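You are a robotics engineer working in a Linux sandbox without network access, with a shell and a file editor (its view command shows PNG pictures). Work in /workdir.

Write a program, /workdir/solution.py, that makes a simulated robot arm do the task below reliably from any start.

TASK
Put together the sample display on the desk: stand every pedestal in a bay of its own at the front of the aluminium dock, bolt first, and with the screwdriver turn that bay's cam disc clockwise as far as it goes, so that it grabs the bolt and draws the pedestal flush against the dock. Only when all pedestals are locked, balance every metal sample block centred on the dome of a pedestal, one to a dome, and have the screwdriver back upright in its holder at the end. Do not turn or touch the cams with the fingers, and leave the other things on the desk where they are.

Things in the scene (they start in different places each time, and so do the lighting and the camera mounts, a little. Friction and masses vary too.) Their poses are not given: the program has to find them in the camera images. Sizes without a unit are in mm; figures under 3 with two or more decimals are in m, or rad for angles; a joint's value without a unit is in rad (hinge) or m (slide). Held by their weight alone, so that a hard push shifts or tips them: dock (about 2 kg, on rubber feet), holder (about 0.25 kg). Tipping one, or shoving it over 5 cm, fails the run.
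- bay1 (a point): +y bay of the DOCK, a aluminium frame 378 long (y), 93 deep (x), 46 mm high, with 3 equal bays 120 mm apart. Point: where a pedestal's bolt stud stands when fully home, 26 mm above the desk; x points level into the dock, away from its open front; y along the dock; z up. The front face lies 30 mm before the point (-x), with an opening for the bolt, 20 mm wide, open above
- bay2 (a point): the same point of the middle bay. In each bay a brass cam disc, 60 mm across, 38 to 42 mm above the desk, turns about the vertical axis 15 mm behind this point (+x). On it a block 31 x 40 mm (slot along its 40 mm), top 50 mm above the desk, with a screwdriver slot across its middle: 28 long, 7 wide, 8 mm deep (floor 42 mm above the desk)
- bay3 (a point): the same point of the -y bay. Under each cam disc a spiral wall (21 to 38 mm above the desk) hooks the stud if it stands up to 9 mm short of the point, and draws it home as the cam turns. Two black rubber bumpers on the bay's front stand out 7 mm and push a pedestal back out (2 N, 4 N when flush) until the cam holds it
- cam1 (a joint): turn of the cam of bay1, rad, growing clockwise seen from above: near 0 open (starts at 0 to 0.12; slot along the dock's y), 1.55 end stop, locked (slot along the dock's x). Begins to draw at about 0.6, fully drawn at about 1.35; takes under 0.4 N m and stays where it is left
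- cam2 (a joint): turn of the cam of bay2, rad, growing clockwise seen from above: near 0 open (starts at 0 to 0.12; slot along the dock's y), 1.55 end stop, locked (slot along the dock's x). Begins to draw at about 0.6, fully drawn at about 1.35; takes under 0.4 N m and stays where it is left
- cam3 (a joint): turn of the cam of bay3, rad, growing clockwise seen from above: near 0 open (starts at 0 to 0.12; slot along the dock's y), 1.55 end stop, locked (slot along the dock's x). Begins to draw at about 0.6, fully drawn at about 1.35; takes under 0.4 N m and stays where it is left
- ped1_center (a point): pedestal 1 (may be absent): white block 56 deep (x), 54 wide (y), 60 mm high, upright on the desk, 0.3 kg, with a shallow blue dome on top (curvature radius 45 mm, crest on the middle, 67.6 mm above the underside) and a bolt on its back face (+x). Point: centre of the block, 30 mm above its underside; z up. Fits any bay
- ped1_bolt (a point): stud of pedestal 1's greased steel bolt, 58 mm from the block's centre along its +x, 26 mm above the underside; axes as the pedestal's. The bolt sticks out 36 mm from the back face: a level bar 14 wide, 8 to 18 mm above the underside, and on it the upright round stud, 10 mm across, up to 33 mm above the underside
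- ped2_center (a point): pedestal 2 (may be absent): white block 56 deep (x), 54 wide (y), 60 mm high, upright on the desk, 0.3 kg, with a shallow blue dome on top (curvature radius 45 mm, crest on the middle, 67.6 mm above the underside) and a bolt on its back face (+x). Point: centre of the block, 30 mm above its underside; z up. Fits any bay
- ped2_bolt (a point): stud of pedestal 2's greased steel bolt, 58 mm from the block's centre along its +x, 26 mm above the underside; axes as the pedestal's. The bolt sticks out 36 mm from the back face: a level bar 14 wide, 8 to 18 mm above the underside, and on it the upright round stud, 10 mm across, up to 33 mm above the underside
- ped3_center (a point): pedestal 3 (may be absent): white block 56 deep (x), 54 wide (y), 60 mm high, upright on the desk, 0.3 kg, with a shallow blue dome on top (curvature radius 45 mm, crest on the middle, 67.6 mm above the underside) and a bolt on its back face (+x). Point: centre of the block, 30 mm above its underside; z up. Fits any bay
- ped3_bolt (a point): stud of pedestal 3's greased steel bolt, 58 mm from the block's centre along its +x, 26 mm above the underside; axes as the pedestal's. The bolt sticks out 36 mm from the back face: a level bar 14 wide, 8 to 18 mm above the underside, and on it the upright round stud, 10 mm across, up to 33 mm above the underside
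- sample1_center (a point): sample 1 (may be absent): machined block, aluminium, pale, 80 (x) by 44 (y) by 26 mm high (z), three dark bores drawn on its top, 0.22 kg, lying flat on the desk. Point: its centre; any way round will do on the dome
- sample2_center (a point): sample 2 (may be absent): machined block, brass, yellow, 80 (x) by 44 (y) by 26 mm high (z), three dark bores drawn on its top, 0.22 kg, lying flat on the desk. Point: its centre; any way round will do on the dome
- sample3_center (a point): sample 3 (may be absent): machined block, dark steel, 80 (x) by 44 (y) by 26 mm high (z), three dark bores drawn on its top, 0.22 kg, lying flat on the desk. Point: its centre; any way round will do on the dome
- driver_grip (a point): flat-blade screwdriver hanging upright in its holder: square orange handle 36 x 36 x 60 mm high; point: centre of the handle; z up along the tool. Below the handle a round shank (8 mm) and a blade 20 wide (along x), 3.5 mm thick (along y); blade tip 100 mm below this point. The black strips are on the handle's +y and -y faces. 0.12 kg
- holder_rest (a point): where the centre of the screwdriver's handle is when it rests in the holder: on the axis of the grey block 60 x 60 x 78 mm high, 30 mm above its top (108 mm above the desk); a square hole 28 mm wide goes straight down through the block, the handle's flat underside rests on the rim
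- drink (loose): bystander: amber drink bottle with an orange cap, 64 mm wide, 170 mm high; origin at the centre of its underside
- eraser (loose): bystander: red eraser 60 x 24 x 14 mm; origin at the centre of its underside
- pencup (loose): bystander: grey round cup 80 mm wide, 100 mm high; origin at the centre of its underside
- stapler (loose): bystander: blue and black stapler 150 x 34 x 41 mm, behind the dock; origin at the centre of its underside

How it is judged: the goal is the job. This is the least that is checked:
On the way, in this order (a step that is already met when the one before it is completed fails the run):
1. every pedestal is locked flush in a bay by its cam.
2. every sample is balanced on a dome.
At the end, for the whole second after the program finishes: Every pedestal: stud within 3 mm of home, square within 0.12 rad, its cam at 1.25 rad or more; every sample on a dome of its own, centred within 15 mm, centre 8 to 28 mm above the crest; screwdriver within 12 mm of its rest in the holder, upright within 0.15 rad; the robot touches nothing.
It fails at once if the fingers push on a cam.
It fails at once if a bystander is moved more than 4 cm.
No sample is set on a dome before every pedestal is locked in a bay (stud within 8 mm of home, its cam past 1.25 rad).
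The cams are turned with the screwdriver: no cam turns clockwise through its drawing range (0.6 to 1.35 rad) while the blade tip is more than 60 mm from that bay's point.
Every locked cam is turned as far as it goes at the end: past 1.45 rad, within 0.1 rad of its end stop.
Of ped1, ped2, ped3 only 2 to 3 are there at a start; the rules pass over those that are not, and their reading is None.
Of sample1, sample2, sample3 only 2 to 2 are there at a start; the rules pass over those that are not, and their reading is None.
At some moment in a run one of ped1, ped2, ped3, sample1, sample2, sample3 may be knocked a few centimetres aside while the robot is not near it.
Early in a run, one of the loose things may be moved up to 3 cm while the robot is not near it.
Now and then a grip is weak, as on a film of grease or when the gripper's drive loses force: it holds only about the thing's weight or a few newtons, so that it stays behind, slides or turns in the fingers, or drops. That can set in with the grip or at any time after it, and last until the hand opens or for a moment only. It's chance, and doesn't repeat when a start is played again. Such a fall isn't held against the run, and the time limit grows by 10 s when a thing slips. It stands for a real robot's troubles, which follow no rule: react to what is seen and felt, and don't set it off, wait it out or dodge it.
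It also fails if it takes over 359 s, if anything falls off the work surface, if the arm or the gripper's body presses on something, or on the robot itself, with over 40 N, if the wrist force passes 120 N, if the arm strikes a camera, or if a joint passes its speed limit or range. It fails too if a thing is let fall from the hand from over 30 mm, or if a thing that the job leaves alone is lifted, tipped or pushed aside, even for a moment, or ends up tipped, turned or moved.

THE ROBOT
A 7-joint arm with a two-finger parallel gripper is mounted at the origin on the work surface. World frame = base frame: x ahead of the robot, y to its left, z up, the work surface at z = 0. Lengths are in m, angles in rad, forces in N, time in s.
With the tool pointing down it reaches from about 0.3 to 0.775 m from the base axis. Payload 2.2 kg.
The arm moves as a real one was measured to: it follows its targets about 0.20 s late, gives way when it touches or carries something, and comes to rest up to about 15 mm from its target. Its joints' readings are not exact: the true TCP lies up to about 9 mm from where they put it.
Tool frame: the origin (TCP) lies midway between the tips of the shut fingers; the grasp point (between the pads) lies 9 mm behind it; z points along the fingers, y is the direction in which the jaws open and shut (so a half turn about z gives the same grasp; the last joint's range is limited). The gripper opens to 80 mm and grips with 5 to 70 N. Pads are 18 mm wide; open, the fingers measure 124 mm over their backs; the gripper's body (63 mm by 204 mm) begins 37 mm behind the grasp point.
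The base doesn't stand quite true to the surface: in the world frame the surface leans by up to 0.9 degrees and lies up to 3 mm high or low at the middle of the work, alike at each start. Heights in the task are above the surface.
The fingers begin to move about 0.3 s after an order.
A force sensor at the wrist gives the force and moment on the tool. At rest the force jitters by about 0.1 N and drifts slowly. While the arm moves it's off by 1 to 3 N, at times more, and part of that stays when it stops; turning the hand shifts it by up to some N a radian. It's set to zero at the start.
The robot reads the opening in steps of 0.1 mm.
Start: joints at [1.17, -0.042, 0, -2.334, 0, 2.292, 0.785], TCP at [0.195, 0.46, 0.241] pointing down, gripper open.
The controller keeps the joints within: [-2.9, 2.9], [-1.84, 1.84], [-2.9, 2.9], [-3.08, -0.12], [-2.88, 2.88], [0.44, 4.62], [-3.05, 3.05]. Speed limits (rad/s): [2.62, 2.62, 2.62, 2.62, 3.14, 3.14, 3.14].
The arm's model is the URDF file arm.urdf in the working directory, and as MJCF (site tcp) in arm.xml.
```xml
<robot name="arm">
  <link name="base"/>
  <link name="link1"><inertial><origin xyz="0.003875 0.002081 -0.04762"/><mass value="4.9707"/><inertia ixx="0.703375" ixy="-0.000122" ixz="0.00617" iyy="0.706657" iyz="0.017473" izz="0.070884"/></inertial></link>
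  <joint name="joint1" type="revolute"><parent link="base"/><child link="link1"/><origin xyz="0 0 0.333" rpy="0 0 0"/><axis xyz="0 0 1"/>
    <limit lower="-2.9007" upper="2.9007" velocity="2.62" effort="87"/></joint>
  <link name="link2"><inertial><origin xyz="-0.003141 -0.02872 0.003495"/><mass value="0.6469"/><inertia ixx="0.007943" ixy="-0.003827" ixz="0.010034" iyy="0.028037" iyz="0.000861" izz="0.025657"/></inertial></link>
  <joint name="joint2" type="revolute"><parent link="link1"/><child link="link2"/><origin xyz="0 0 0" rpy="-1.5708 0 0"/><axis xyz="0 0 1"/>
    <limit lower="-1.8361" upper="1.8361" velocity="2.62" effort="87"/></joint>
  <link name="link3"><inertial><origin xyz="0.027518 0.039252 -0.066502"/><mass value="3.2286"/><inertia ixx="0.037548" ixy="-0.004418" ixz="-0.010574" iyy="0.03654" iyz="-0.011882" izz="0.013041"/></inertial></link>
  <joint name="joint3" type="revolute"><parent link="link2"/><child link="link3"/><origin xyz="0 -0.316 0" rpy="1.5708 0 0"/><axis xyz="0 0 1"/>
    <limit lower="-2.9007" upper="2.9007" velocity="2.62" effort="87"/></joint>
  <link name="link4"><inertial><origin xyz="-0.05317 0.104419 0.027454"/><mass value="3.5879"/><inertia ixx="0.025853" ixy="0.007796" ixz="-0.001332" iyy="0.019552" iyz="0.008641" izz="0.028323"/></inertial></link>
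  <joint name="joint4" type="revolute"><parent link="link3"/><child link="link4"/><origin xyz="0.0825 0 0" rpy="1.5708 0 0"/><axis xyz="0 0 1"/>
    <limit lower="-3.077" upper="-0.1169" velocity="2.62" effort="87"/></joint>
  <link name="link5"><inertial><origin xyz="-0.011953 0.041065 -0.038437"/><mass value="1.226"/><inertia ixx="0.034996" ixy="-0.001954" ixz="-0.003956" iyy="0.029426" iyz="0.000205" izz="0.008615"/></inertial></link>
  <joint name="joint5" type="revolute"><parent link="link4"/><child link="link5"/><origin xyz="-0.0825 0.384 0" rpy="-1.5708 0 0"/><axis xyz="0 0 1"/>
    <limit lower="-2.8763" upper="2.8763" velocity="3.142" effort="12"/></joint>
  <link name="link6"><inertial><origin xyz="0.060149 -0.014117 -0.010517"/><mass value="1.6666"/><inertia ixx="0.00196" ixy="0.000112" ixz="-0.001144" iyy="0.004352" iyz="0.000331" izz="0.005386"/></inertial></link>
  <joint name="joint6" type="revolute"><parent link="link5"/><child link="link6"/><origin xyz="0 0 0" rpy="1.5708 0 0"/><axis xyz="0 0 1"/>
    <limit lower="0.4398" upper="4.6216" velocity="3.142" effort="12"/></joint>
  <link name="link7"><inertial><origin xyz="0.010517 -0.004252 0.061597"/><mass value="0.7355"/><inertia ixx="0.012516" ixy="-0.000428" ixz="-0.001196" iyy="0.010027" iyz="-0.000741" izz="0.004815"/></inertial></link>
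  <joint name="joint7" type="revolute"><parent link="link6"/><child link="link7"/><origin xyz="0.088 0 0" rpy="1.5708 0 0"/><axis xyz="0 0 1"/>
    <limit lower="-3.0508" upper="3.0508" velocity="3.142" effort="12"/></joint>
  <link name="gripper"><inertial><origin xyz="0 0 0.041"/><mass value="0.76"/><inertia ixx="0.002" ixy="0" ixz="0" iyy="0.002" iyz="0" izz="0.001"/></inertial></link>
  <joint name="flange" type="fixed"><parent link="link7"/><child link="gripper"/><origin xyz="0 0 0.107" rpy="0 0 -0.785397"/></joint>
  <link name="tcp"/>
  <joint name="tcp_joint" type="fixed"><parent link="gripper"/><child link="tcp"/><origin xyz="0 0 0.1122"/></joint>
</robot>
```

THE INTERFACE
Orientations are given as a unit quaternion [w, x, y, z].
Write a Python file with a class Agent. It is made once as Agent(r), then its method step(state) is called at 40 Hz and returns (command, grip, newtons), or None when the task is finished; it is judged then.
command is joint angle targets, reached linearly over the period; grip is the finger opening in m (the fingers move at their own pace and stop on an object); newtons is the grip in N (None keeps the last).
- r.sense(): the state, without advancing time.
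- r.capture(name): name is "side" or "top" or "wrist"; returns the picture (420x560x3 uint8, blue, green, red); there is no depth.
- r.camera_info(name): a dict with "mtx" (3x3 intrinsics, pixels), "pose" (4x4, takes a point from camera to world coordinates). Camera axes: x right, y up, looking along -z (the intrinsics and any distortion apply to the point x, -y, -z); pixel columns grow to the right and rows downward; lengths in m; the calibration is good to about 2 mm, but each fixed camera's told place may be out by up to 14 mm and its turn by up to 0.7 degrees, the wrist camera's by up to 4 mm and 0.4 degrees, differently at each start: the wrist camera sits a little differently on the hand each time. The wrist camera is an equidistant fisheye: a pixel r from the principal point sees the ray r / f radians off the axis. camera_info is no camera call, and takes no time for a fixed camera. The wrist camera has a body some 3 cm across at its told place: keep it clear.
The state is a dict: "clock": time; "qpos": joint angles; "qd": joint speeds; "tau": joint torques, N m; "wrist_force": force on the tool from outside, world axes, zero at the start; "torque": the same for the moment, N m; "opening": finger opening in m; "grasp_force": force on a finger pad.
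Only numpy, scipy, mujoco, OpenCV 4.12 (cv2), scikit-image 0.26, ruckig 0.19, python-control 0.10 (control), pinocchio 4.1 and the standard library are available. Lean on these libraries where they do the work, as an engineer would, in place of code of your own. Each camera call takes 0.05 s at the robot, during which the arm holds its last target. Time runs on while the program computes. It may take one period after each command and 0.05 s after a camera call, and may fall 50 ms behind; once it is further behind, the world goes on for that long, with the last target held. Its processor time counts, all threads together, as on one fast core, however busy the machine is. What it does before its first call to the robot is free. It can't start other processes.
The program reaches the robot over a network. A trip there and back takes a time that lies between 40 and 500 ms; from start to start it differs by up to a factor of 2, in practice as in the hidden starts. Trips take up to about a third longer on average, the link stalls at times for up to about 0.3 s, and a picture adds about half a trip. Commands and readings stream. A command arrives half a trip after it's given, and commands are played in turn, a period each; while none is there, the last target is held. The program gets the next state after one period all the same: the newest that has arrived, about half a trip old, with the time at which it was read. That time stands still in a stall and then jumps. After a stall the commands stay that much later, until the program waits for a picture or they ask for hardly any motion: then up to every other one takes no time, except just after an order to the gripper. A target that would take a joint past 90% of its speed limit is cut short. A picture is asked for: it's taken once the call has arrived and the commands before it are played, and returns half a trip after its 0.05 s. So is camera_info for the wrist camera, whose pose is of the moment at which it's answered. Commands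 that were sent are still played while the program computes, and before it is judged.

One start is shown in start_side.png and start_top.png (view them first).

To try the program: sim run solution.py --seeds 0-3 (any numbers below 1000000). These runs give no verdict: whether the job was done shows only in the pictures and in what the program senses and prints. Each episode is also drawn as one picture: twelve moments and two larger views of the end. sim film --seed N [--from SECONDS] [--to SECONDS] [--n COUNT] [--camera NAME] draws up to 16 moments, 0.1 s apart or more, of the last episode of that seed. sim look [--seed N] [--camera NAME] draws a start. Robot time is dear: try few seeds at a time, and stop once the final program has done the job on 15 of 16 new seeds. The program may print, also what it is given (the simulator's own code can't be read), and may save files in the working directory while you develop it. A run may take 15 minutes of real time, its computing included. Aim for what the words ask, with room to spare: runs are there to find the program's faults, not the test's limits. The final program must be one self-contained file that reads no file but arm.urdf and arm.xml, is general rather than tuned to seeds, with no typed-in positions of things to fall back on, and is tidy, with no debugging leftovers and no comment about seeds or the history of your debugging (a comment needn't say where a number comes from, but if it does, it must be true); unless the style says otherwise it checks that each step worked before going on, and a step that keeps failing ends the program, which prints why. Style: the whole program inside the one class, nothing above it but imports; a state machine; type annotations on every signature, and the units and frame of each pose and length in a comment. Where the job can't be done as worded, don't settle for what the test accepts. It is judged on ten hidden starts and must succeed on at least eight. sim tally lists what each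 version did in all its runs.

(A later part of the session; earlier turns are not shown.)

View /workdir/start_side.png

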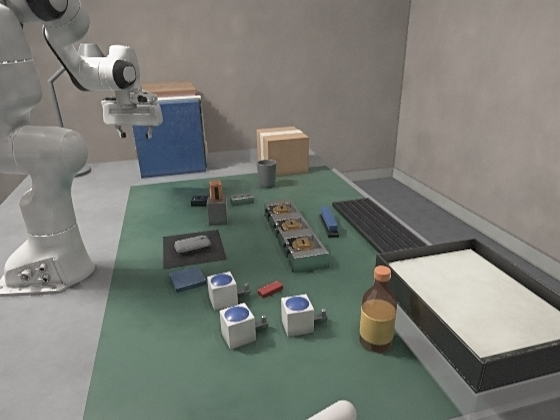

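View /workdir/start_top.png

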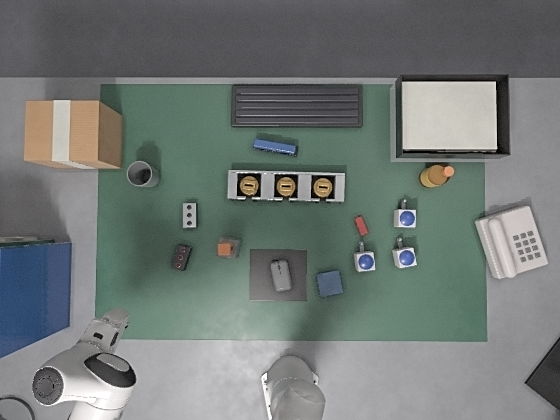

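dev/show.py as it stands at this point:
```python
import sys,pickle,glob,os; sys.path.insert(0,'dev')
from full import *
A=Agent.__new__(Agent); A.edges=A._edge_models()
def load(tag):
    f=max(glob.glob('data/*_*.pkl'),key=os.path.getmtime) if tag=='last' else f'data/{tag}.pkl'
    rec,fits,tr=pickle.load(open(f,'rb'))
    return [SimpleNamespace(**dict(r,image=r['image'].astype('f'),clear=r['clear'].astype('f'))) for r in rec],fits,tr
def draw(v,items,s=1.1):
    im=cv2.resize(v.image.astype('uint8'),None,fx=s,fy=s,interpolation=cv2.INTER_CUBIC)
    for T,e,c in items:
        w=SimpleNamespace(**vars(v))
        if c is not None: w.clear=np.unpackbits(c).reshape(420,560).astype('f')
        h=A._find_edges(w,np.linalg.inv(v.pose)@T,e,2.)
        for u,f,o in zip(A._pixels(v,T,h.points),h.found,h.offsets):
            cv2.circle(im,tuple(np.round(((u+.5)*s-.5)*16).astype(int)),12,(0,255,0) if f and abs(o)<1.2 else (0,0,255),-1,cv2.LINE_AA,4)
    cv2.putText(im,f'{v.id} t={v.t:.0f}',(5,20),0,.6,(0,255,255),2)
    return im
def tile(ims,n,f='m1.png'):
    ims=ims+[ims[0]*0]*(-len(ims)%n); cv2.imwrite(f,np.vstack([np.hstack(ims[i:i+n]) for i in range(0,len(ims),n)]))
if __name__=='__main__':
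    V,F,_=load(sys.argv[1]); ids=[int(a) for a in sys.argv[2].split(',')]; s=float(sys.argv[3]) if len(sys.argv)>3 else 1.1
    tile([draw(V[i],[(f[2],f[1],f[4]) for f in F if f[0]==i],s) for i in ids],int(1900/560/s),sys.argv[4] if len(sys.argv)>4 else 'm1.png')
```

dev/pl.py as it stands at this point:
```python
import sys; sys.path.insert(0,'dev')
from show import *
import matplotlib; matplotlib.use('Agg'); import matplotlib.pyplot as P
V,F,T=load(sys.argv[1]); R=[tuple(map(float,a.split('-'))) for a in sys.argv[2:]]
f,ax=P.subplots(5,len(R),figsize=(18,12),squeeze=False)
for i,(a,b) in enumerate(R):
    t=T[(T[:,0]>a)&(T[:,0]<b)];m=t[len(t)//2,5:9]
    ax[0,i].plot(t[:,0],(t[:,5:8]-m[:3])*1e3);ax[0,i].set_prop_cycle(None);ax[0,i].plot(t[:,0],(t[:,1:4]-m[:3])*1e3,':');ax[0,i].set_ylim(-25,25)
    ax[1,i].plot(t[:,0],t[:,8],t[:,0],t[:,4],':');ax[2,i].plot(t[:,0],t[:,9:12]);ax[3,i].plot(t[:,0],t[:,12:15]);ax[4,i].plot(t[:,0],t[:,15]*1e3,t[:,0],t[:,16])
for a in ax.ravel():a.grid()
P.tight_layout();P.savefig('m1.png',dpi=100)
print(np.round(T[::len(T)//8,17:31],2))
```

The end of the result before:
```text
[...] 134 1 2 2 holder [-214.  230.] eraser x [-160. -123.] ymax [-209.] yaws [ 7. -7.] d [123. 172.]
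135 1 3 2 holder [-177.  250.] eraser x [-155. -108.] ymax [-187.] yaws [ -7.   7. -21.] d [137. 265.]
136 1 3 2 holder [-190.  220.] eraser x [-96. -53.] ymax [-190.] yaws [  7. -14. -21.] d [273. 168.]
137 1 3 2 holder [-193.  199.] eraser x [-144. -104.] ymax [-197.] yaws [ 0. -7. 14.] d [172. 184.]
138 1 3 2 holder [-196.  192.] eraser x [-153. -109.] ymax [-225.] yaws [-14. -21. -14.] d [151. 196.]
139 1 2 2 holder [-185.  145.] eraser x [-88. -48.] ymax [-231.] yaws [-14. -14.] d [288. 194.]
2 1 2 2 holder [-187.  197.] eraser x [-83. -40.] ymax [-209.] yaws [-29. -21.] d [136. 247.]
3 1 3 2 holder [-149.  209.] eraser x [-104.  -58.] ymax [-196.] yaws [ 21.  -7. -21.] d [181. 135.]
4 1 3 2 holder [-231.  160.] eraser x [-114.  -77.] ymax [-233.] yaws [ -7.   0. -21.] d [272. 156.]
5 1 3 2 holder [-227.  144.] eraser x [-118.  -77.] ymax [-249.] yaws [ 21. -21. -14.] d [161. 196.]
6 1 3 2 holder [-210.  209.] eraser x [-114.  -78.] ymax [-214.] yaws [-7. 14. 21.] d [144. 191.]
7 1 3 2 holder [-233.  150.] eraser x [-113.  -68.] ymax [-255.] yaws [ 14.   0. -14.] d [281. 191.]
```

```bash
cd /workdir; rm data/074116_423.pkl; python - <<'E'
import sys; sys.path.insert(0,'dev')
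from show import *
ims=[]
for tag,ids in (('074116_426',(32,33,34,35)),('074116_444',(32,33,34,35,36,37,38,45))):
    V,F,T=load(tag)
    for i in ids:
        im=draw(V[i],[(f[2],f[1],f[4]) for f in F if f[0]==i][:1],2)[340:840,230:700];cv2.putText(im,str(i),(5,25),0,1,(0,255,255),2);ims.append(im)
tile(ims,4)
E
python dev/pl.py 074116_444 95-104 >/dev/null 2>&1; mv m1.png m2.png; python - <<'E'
import sys; sys.path.insert(0,'dev')
from show import *
ims=[]
for tag,ids in (('074116_426',(32,33,34,35)),('074116_444',(32,33,34,35,36,37,38,45))):
    V,F,T=load(tag)
    for i in ids:
        im=draw(V[i],[(f[2],f[1],f[4]) for f in F if f[0]==i][:1],2)[340:840,230:700].copy();cv2.putText(im,str(i),(5,25),0,1,(0,255,255),2);ims.append(im)
tile(ims,4)
E
```

View /workdir/m1.png

View /workdir/m2.png

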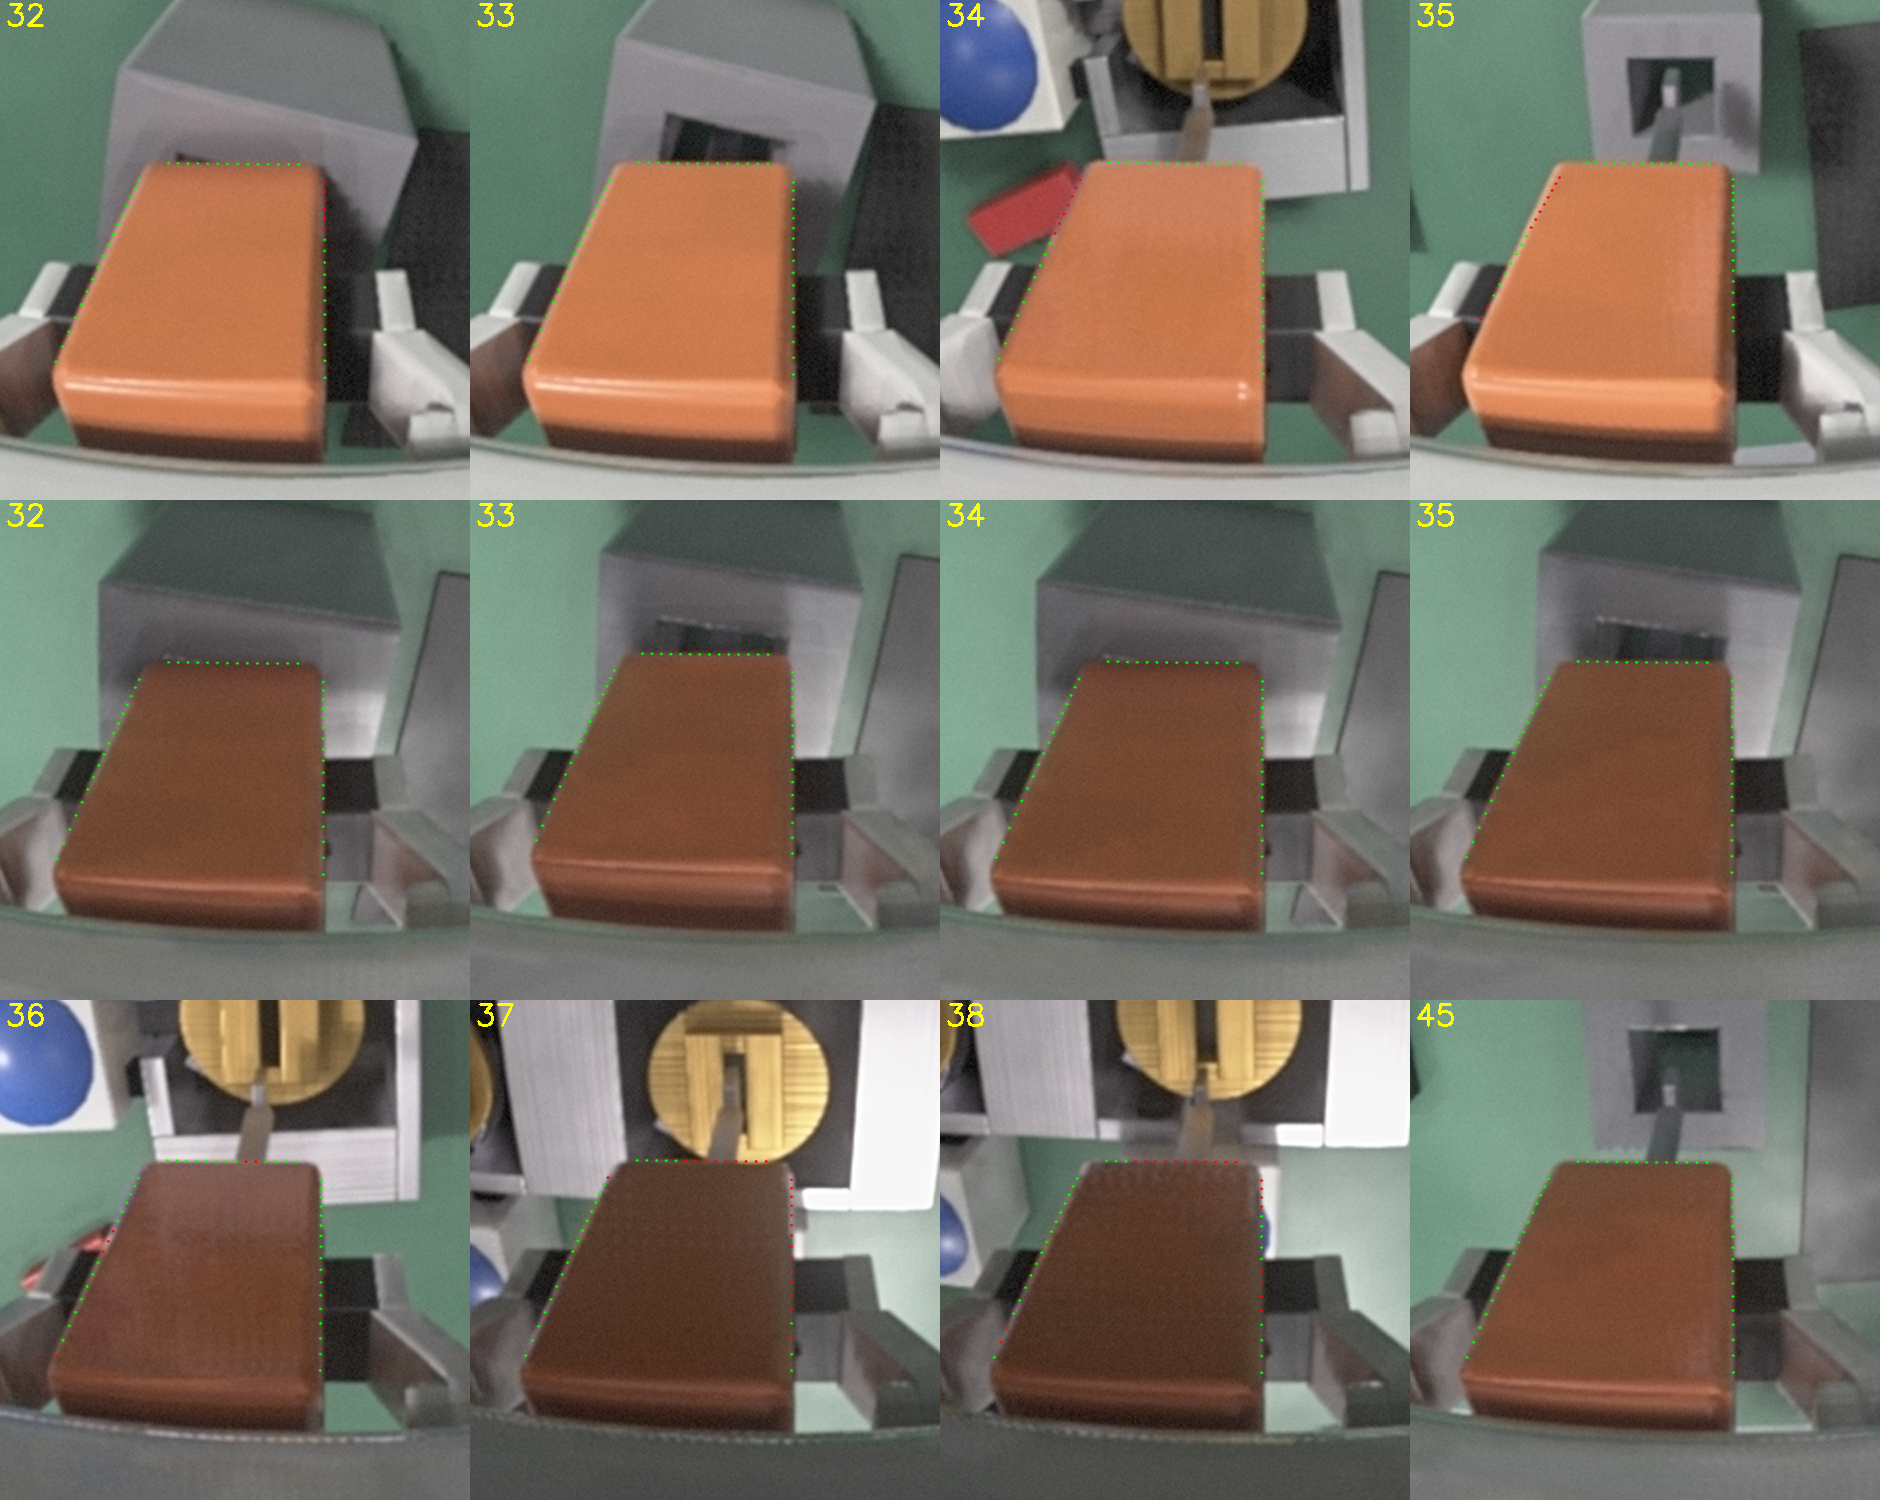

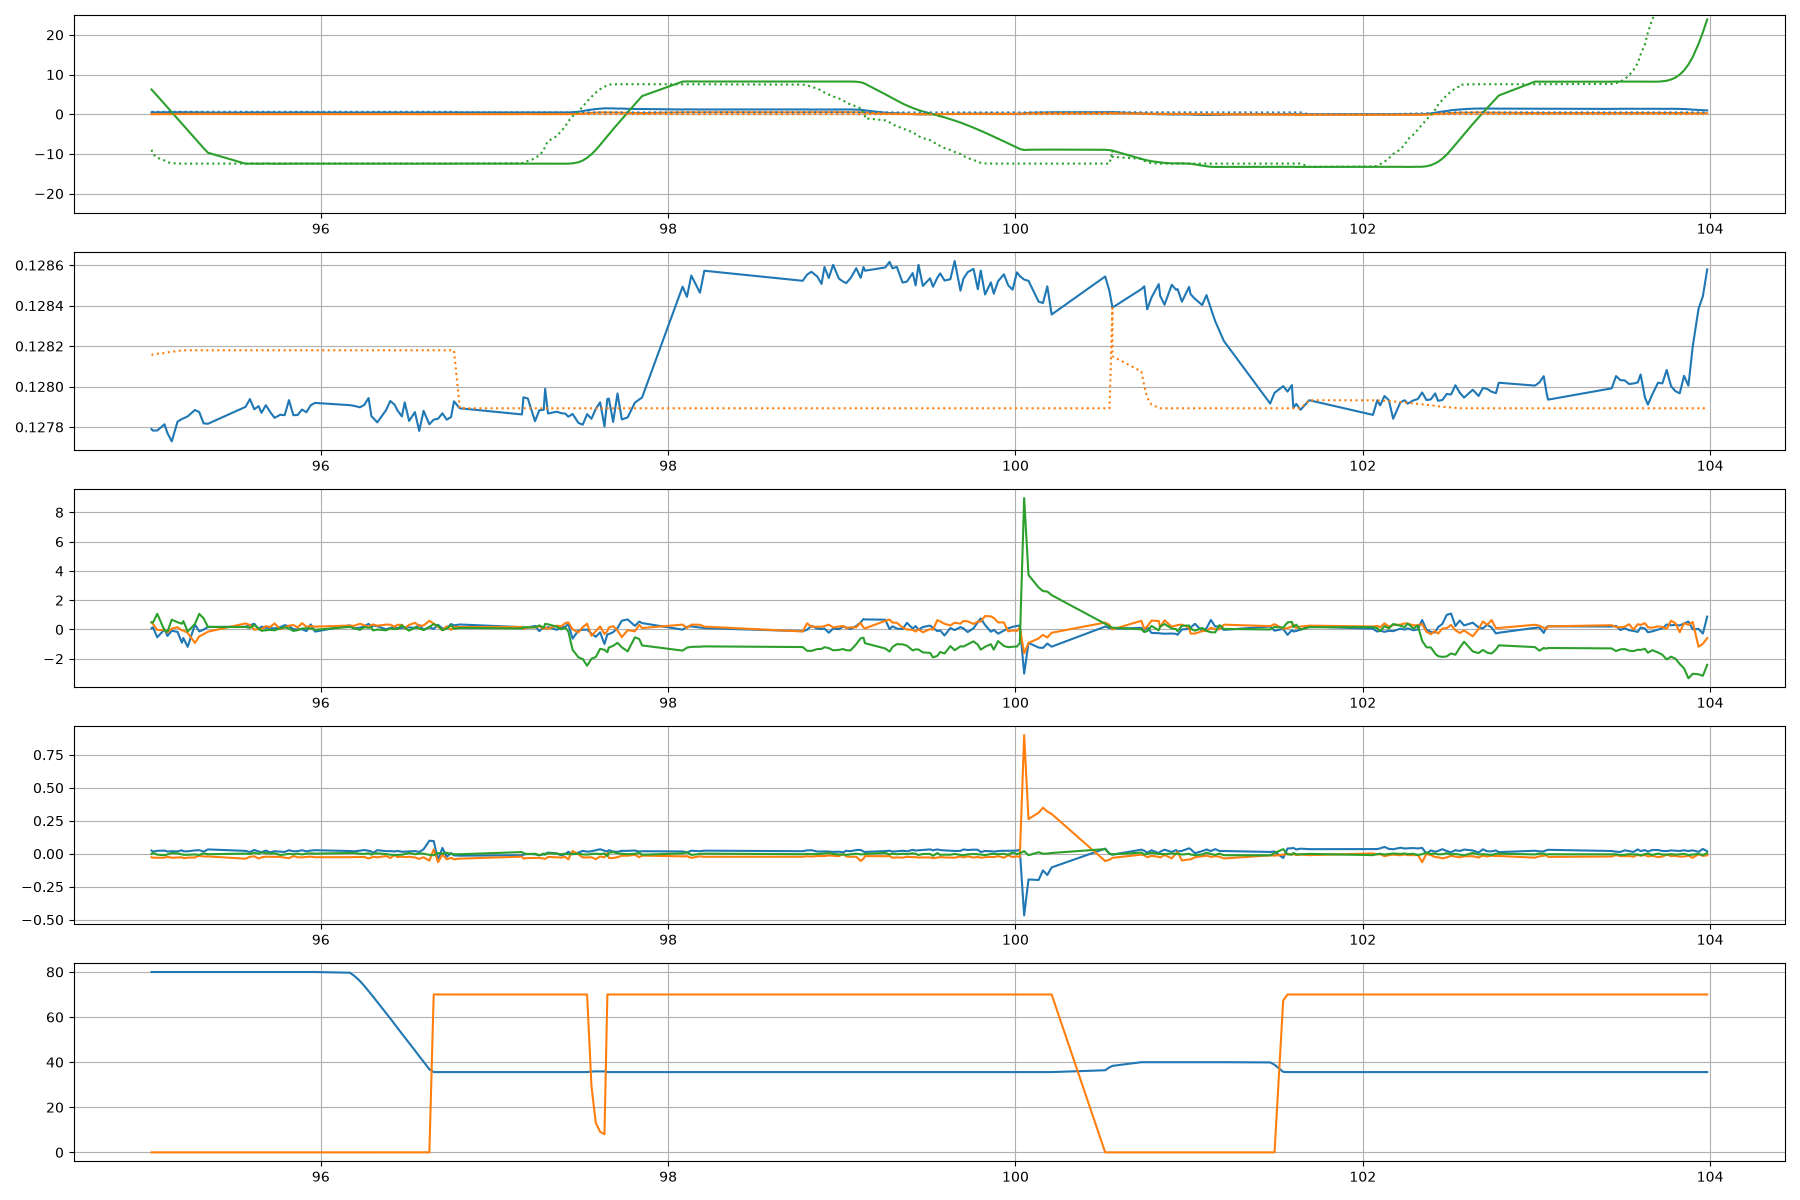

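```bash
cd /workdir; grep -h align data/*.log; grep -A200 "seed 5" o.txt | head -60; python dev/pl.py 074116_444 49-56 74-82 124-131
```

View /workdir/m1.png

```text
     23.5 [v8] align (array([-0.1,  0.6, -0. ,  0.1]), 3)
     45.2 [v15] align (array([ 0.1, -0.1,  0.1,  0.1]), 0)
     75.7 [v24] align (array([ 0.4, -0.1,  0. ,  0.1]), 0)
     99.6 [v33] align (array([ 0.3, -0.3, -0.1, -0. ]), 1)
    117.2 [v36] align (array([ 0.4,  0.1, -0.1,  0. ]), 1)
    134.4 [v39] align (array([-0.1,  0.4, -0.8,  0.2]), 1)
    156.9 [v46] align (array([ 0. ,  0.2, -0. ,  0. ]), 2)
    188.2 [v54] align (array([-0.1, -0.3, -0.2, -0.1]), 0)
     25.4 [v9] align (array([-0.1,  0.1, -0.4,  0. ]), 0)
     49.0 [v17] align (array([-0.3,  0.4,  0.2,  0.1]), 1)
     74.5 [v25] align (array([ 0. ,  0.9, -0.2,  0.2]), 5)
    104.8 [v35] align (array([ 0.6,  0.5, -0.5,  0. ]), 1)
    108.5 [v36] align (array([-0.1,  0.2,  0.7, -0. ]), 0)
    112.4 [v37] align (array([-0.3, -0.1,  0.5, -0.1]), 0)
    116.3 [v38] align (array([-0.4,  0. ,  0.5, -0.1]), 0)
     24.6 [v9] align (array([-0.2,  0.3, -0.3, -0.1]), 0)
     51.5 [v17] align (array([-0. ,  0.5,  0. , -0.1]), 2)
     78.7 [v25] align (array([ 1.7, -0.6,  0.7, -0.1]), 5)
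    109.5 [v36] align (array([ 0.3,  0.3, -0.1,  0. ]), 1)
    128.5 [v39] align (array([ 1.9,  0.1,  0.5, -0. ]), 5)
    146.0 [v42] align (array([ 0.4,  0.3, -0.1, -0. ]), 1)
    162.7 [v45] align (array([-0.1,  0.3, -0.9,  0.1]), 1)
    192.4 [v53] align (array([-0.5, -0.1, -0. , -0.2]), 5)
    214.4 [v60] align (array([ 0. ,  0.1, -0.2, -0. ]), 1)
seed 5: stopped at 248.75 s: the program stopped with an error, or used up its computing time (248.75 s, 8.27 s of it while the program computed)
  peaks (forces smoothed over 0.04 s; joint_speed as a share of its limit): {'wrist_N': 4.9, 'joint_speed': 0.62}
  printed:
    Traceback (most recent call last):
      File "/workdir/dev/run.py", line 1355, in step
        s.dump(); return None
        ~~~~~~^^
      File "/workdir/dev/run.py", line 1348, in dump
        pickle.dump((s.rec,s.fits,np.array(s.trace)),open(f'data/{s.tag}.pkl','wb')); open(f'data/{s.tag}.log','w').write('\n'.join(s.lines)+'\n')
        ~~~~~~~~~~~^^^^^^^^^^^^^^^^^^^^^^^^^^^^^^^^^^^^^^^^^^^^^^^^^^^^^^^^^^^^^^^^^
    OSError: [Errno 27] File too large
    tag 074116_423
       0.1 s  calibrate
       8.6 s  fetch pedestal
      19.8 s  seat pedestal
      32.5 s  inspect
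      35.2 s  fetch pedestal
      45.0 s  seat pedestal
      59.5 s  inspect
      62.1 s  fetch pedestal
      71.5 s  seat pedestal
      85.9 s  inspect
      88.6 s  fetch driver
      99.5 s  lock cam
     115.7 s  the driver slid in the fingers; gripping it anew
     121.2 s  lock cam
     123.9 s  lock cam failed: the pedestal is no longer in its bay
     125.1 s  recover
     125.1 s  return driver
     136.7 s  inspect
     138.5 s  fetch driver
     149.1 s  lock cam
     164.7 s  the driver slid in the fingers; gripping it anew
     170.3 s  lock cam
     172.8 s  the driver has slipped in the fingers
     186.3 s  lock cam
     186.3 s  return driver
     196.5 s  inspect
     198.5 s  fetch sample
     210.3 s  balance sample
     218.5 s  inspect
     220.5 s  fetch sample
     231.3 s  balance sample
     243.2 s  inspect
     245.2 s  confirm
     248.7 s  done
seed 3 drawn, picture: /workdir/pics/film_6_3.png
seed 4 drawn, picture: /workdir/pics/film_6_4.png
seed 5 drawn, picture: /workdir/pics/film_6_5.png
3 run

real	6m4.907s
user	0m0.035s
sys	0m0.000s
[[ 0.    0.    0.    0.    0.    0.    0.    0.72  1.1   0.65  0.95  0.6
   0.65  0.4 ]
 [-0.11 -1.23  0.    0.45  0.    0.27  0.01  0.85  1.1   0.65  0.81  0.6
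   0.62  0.37]
 [-0.72 -0.97  0.    0.24  0.    0.21 -0.27  0.72  1.13  0.65  0.82  0.6
   0.61  0.36]
 [-0.31 -1.    0.    0.21  0.   -0.03 -0.04  0.8   1.14  0.65  0.82  0.6
   0.45  0.36]
 [-0.31 -1.06  0.    0.53  0.    0.24  0.03  0.67  1.13  0.65  0.82  0.6
   0.47  0.36]
 [-0.11 -1.19  0.    0.58  0.    0.37  0.03  0.67  1.16  0.65  0.79  0.6
   0.47  0.37]
 [-0.08 -1.16  0.    0.51  0.    0.36  0.03  0.67  1.14  0.65  0.79  0.6
   0.54  0.37]
 [-0.29 -1.19  0.    0.43  0.    0.22  0.02  0.68  1.14  0.65  0.79  0.6
   0.54  0.36]
 [-0.16 -1.23  0.    0.52  0.    0.28  0.03  0.68  1.14  0.65  0.79  0.6
   0.55  0.36]]
```

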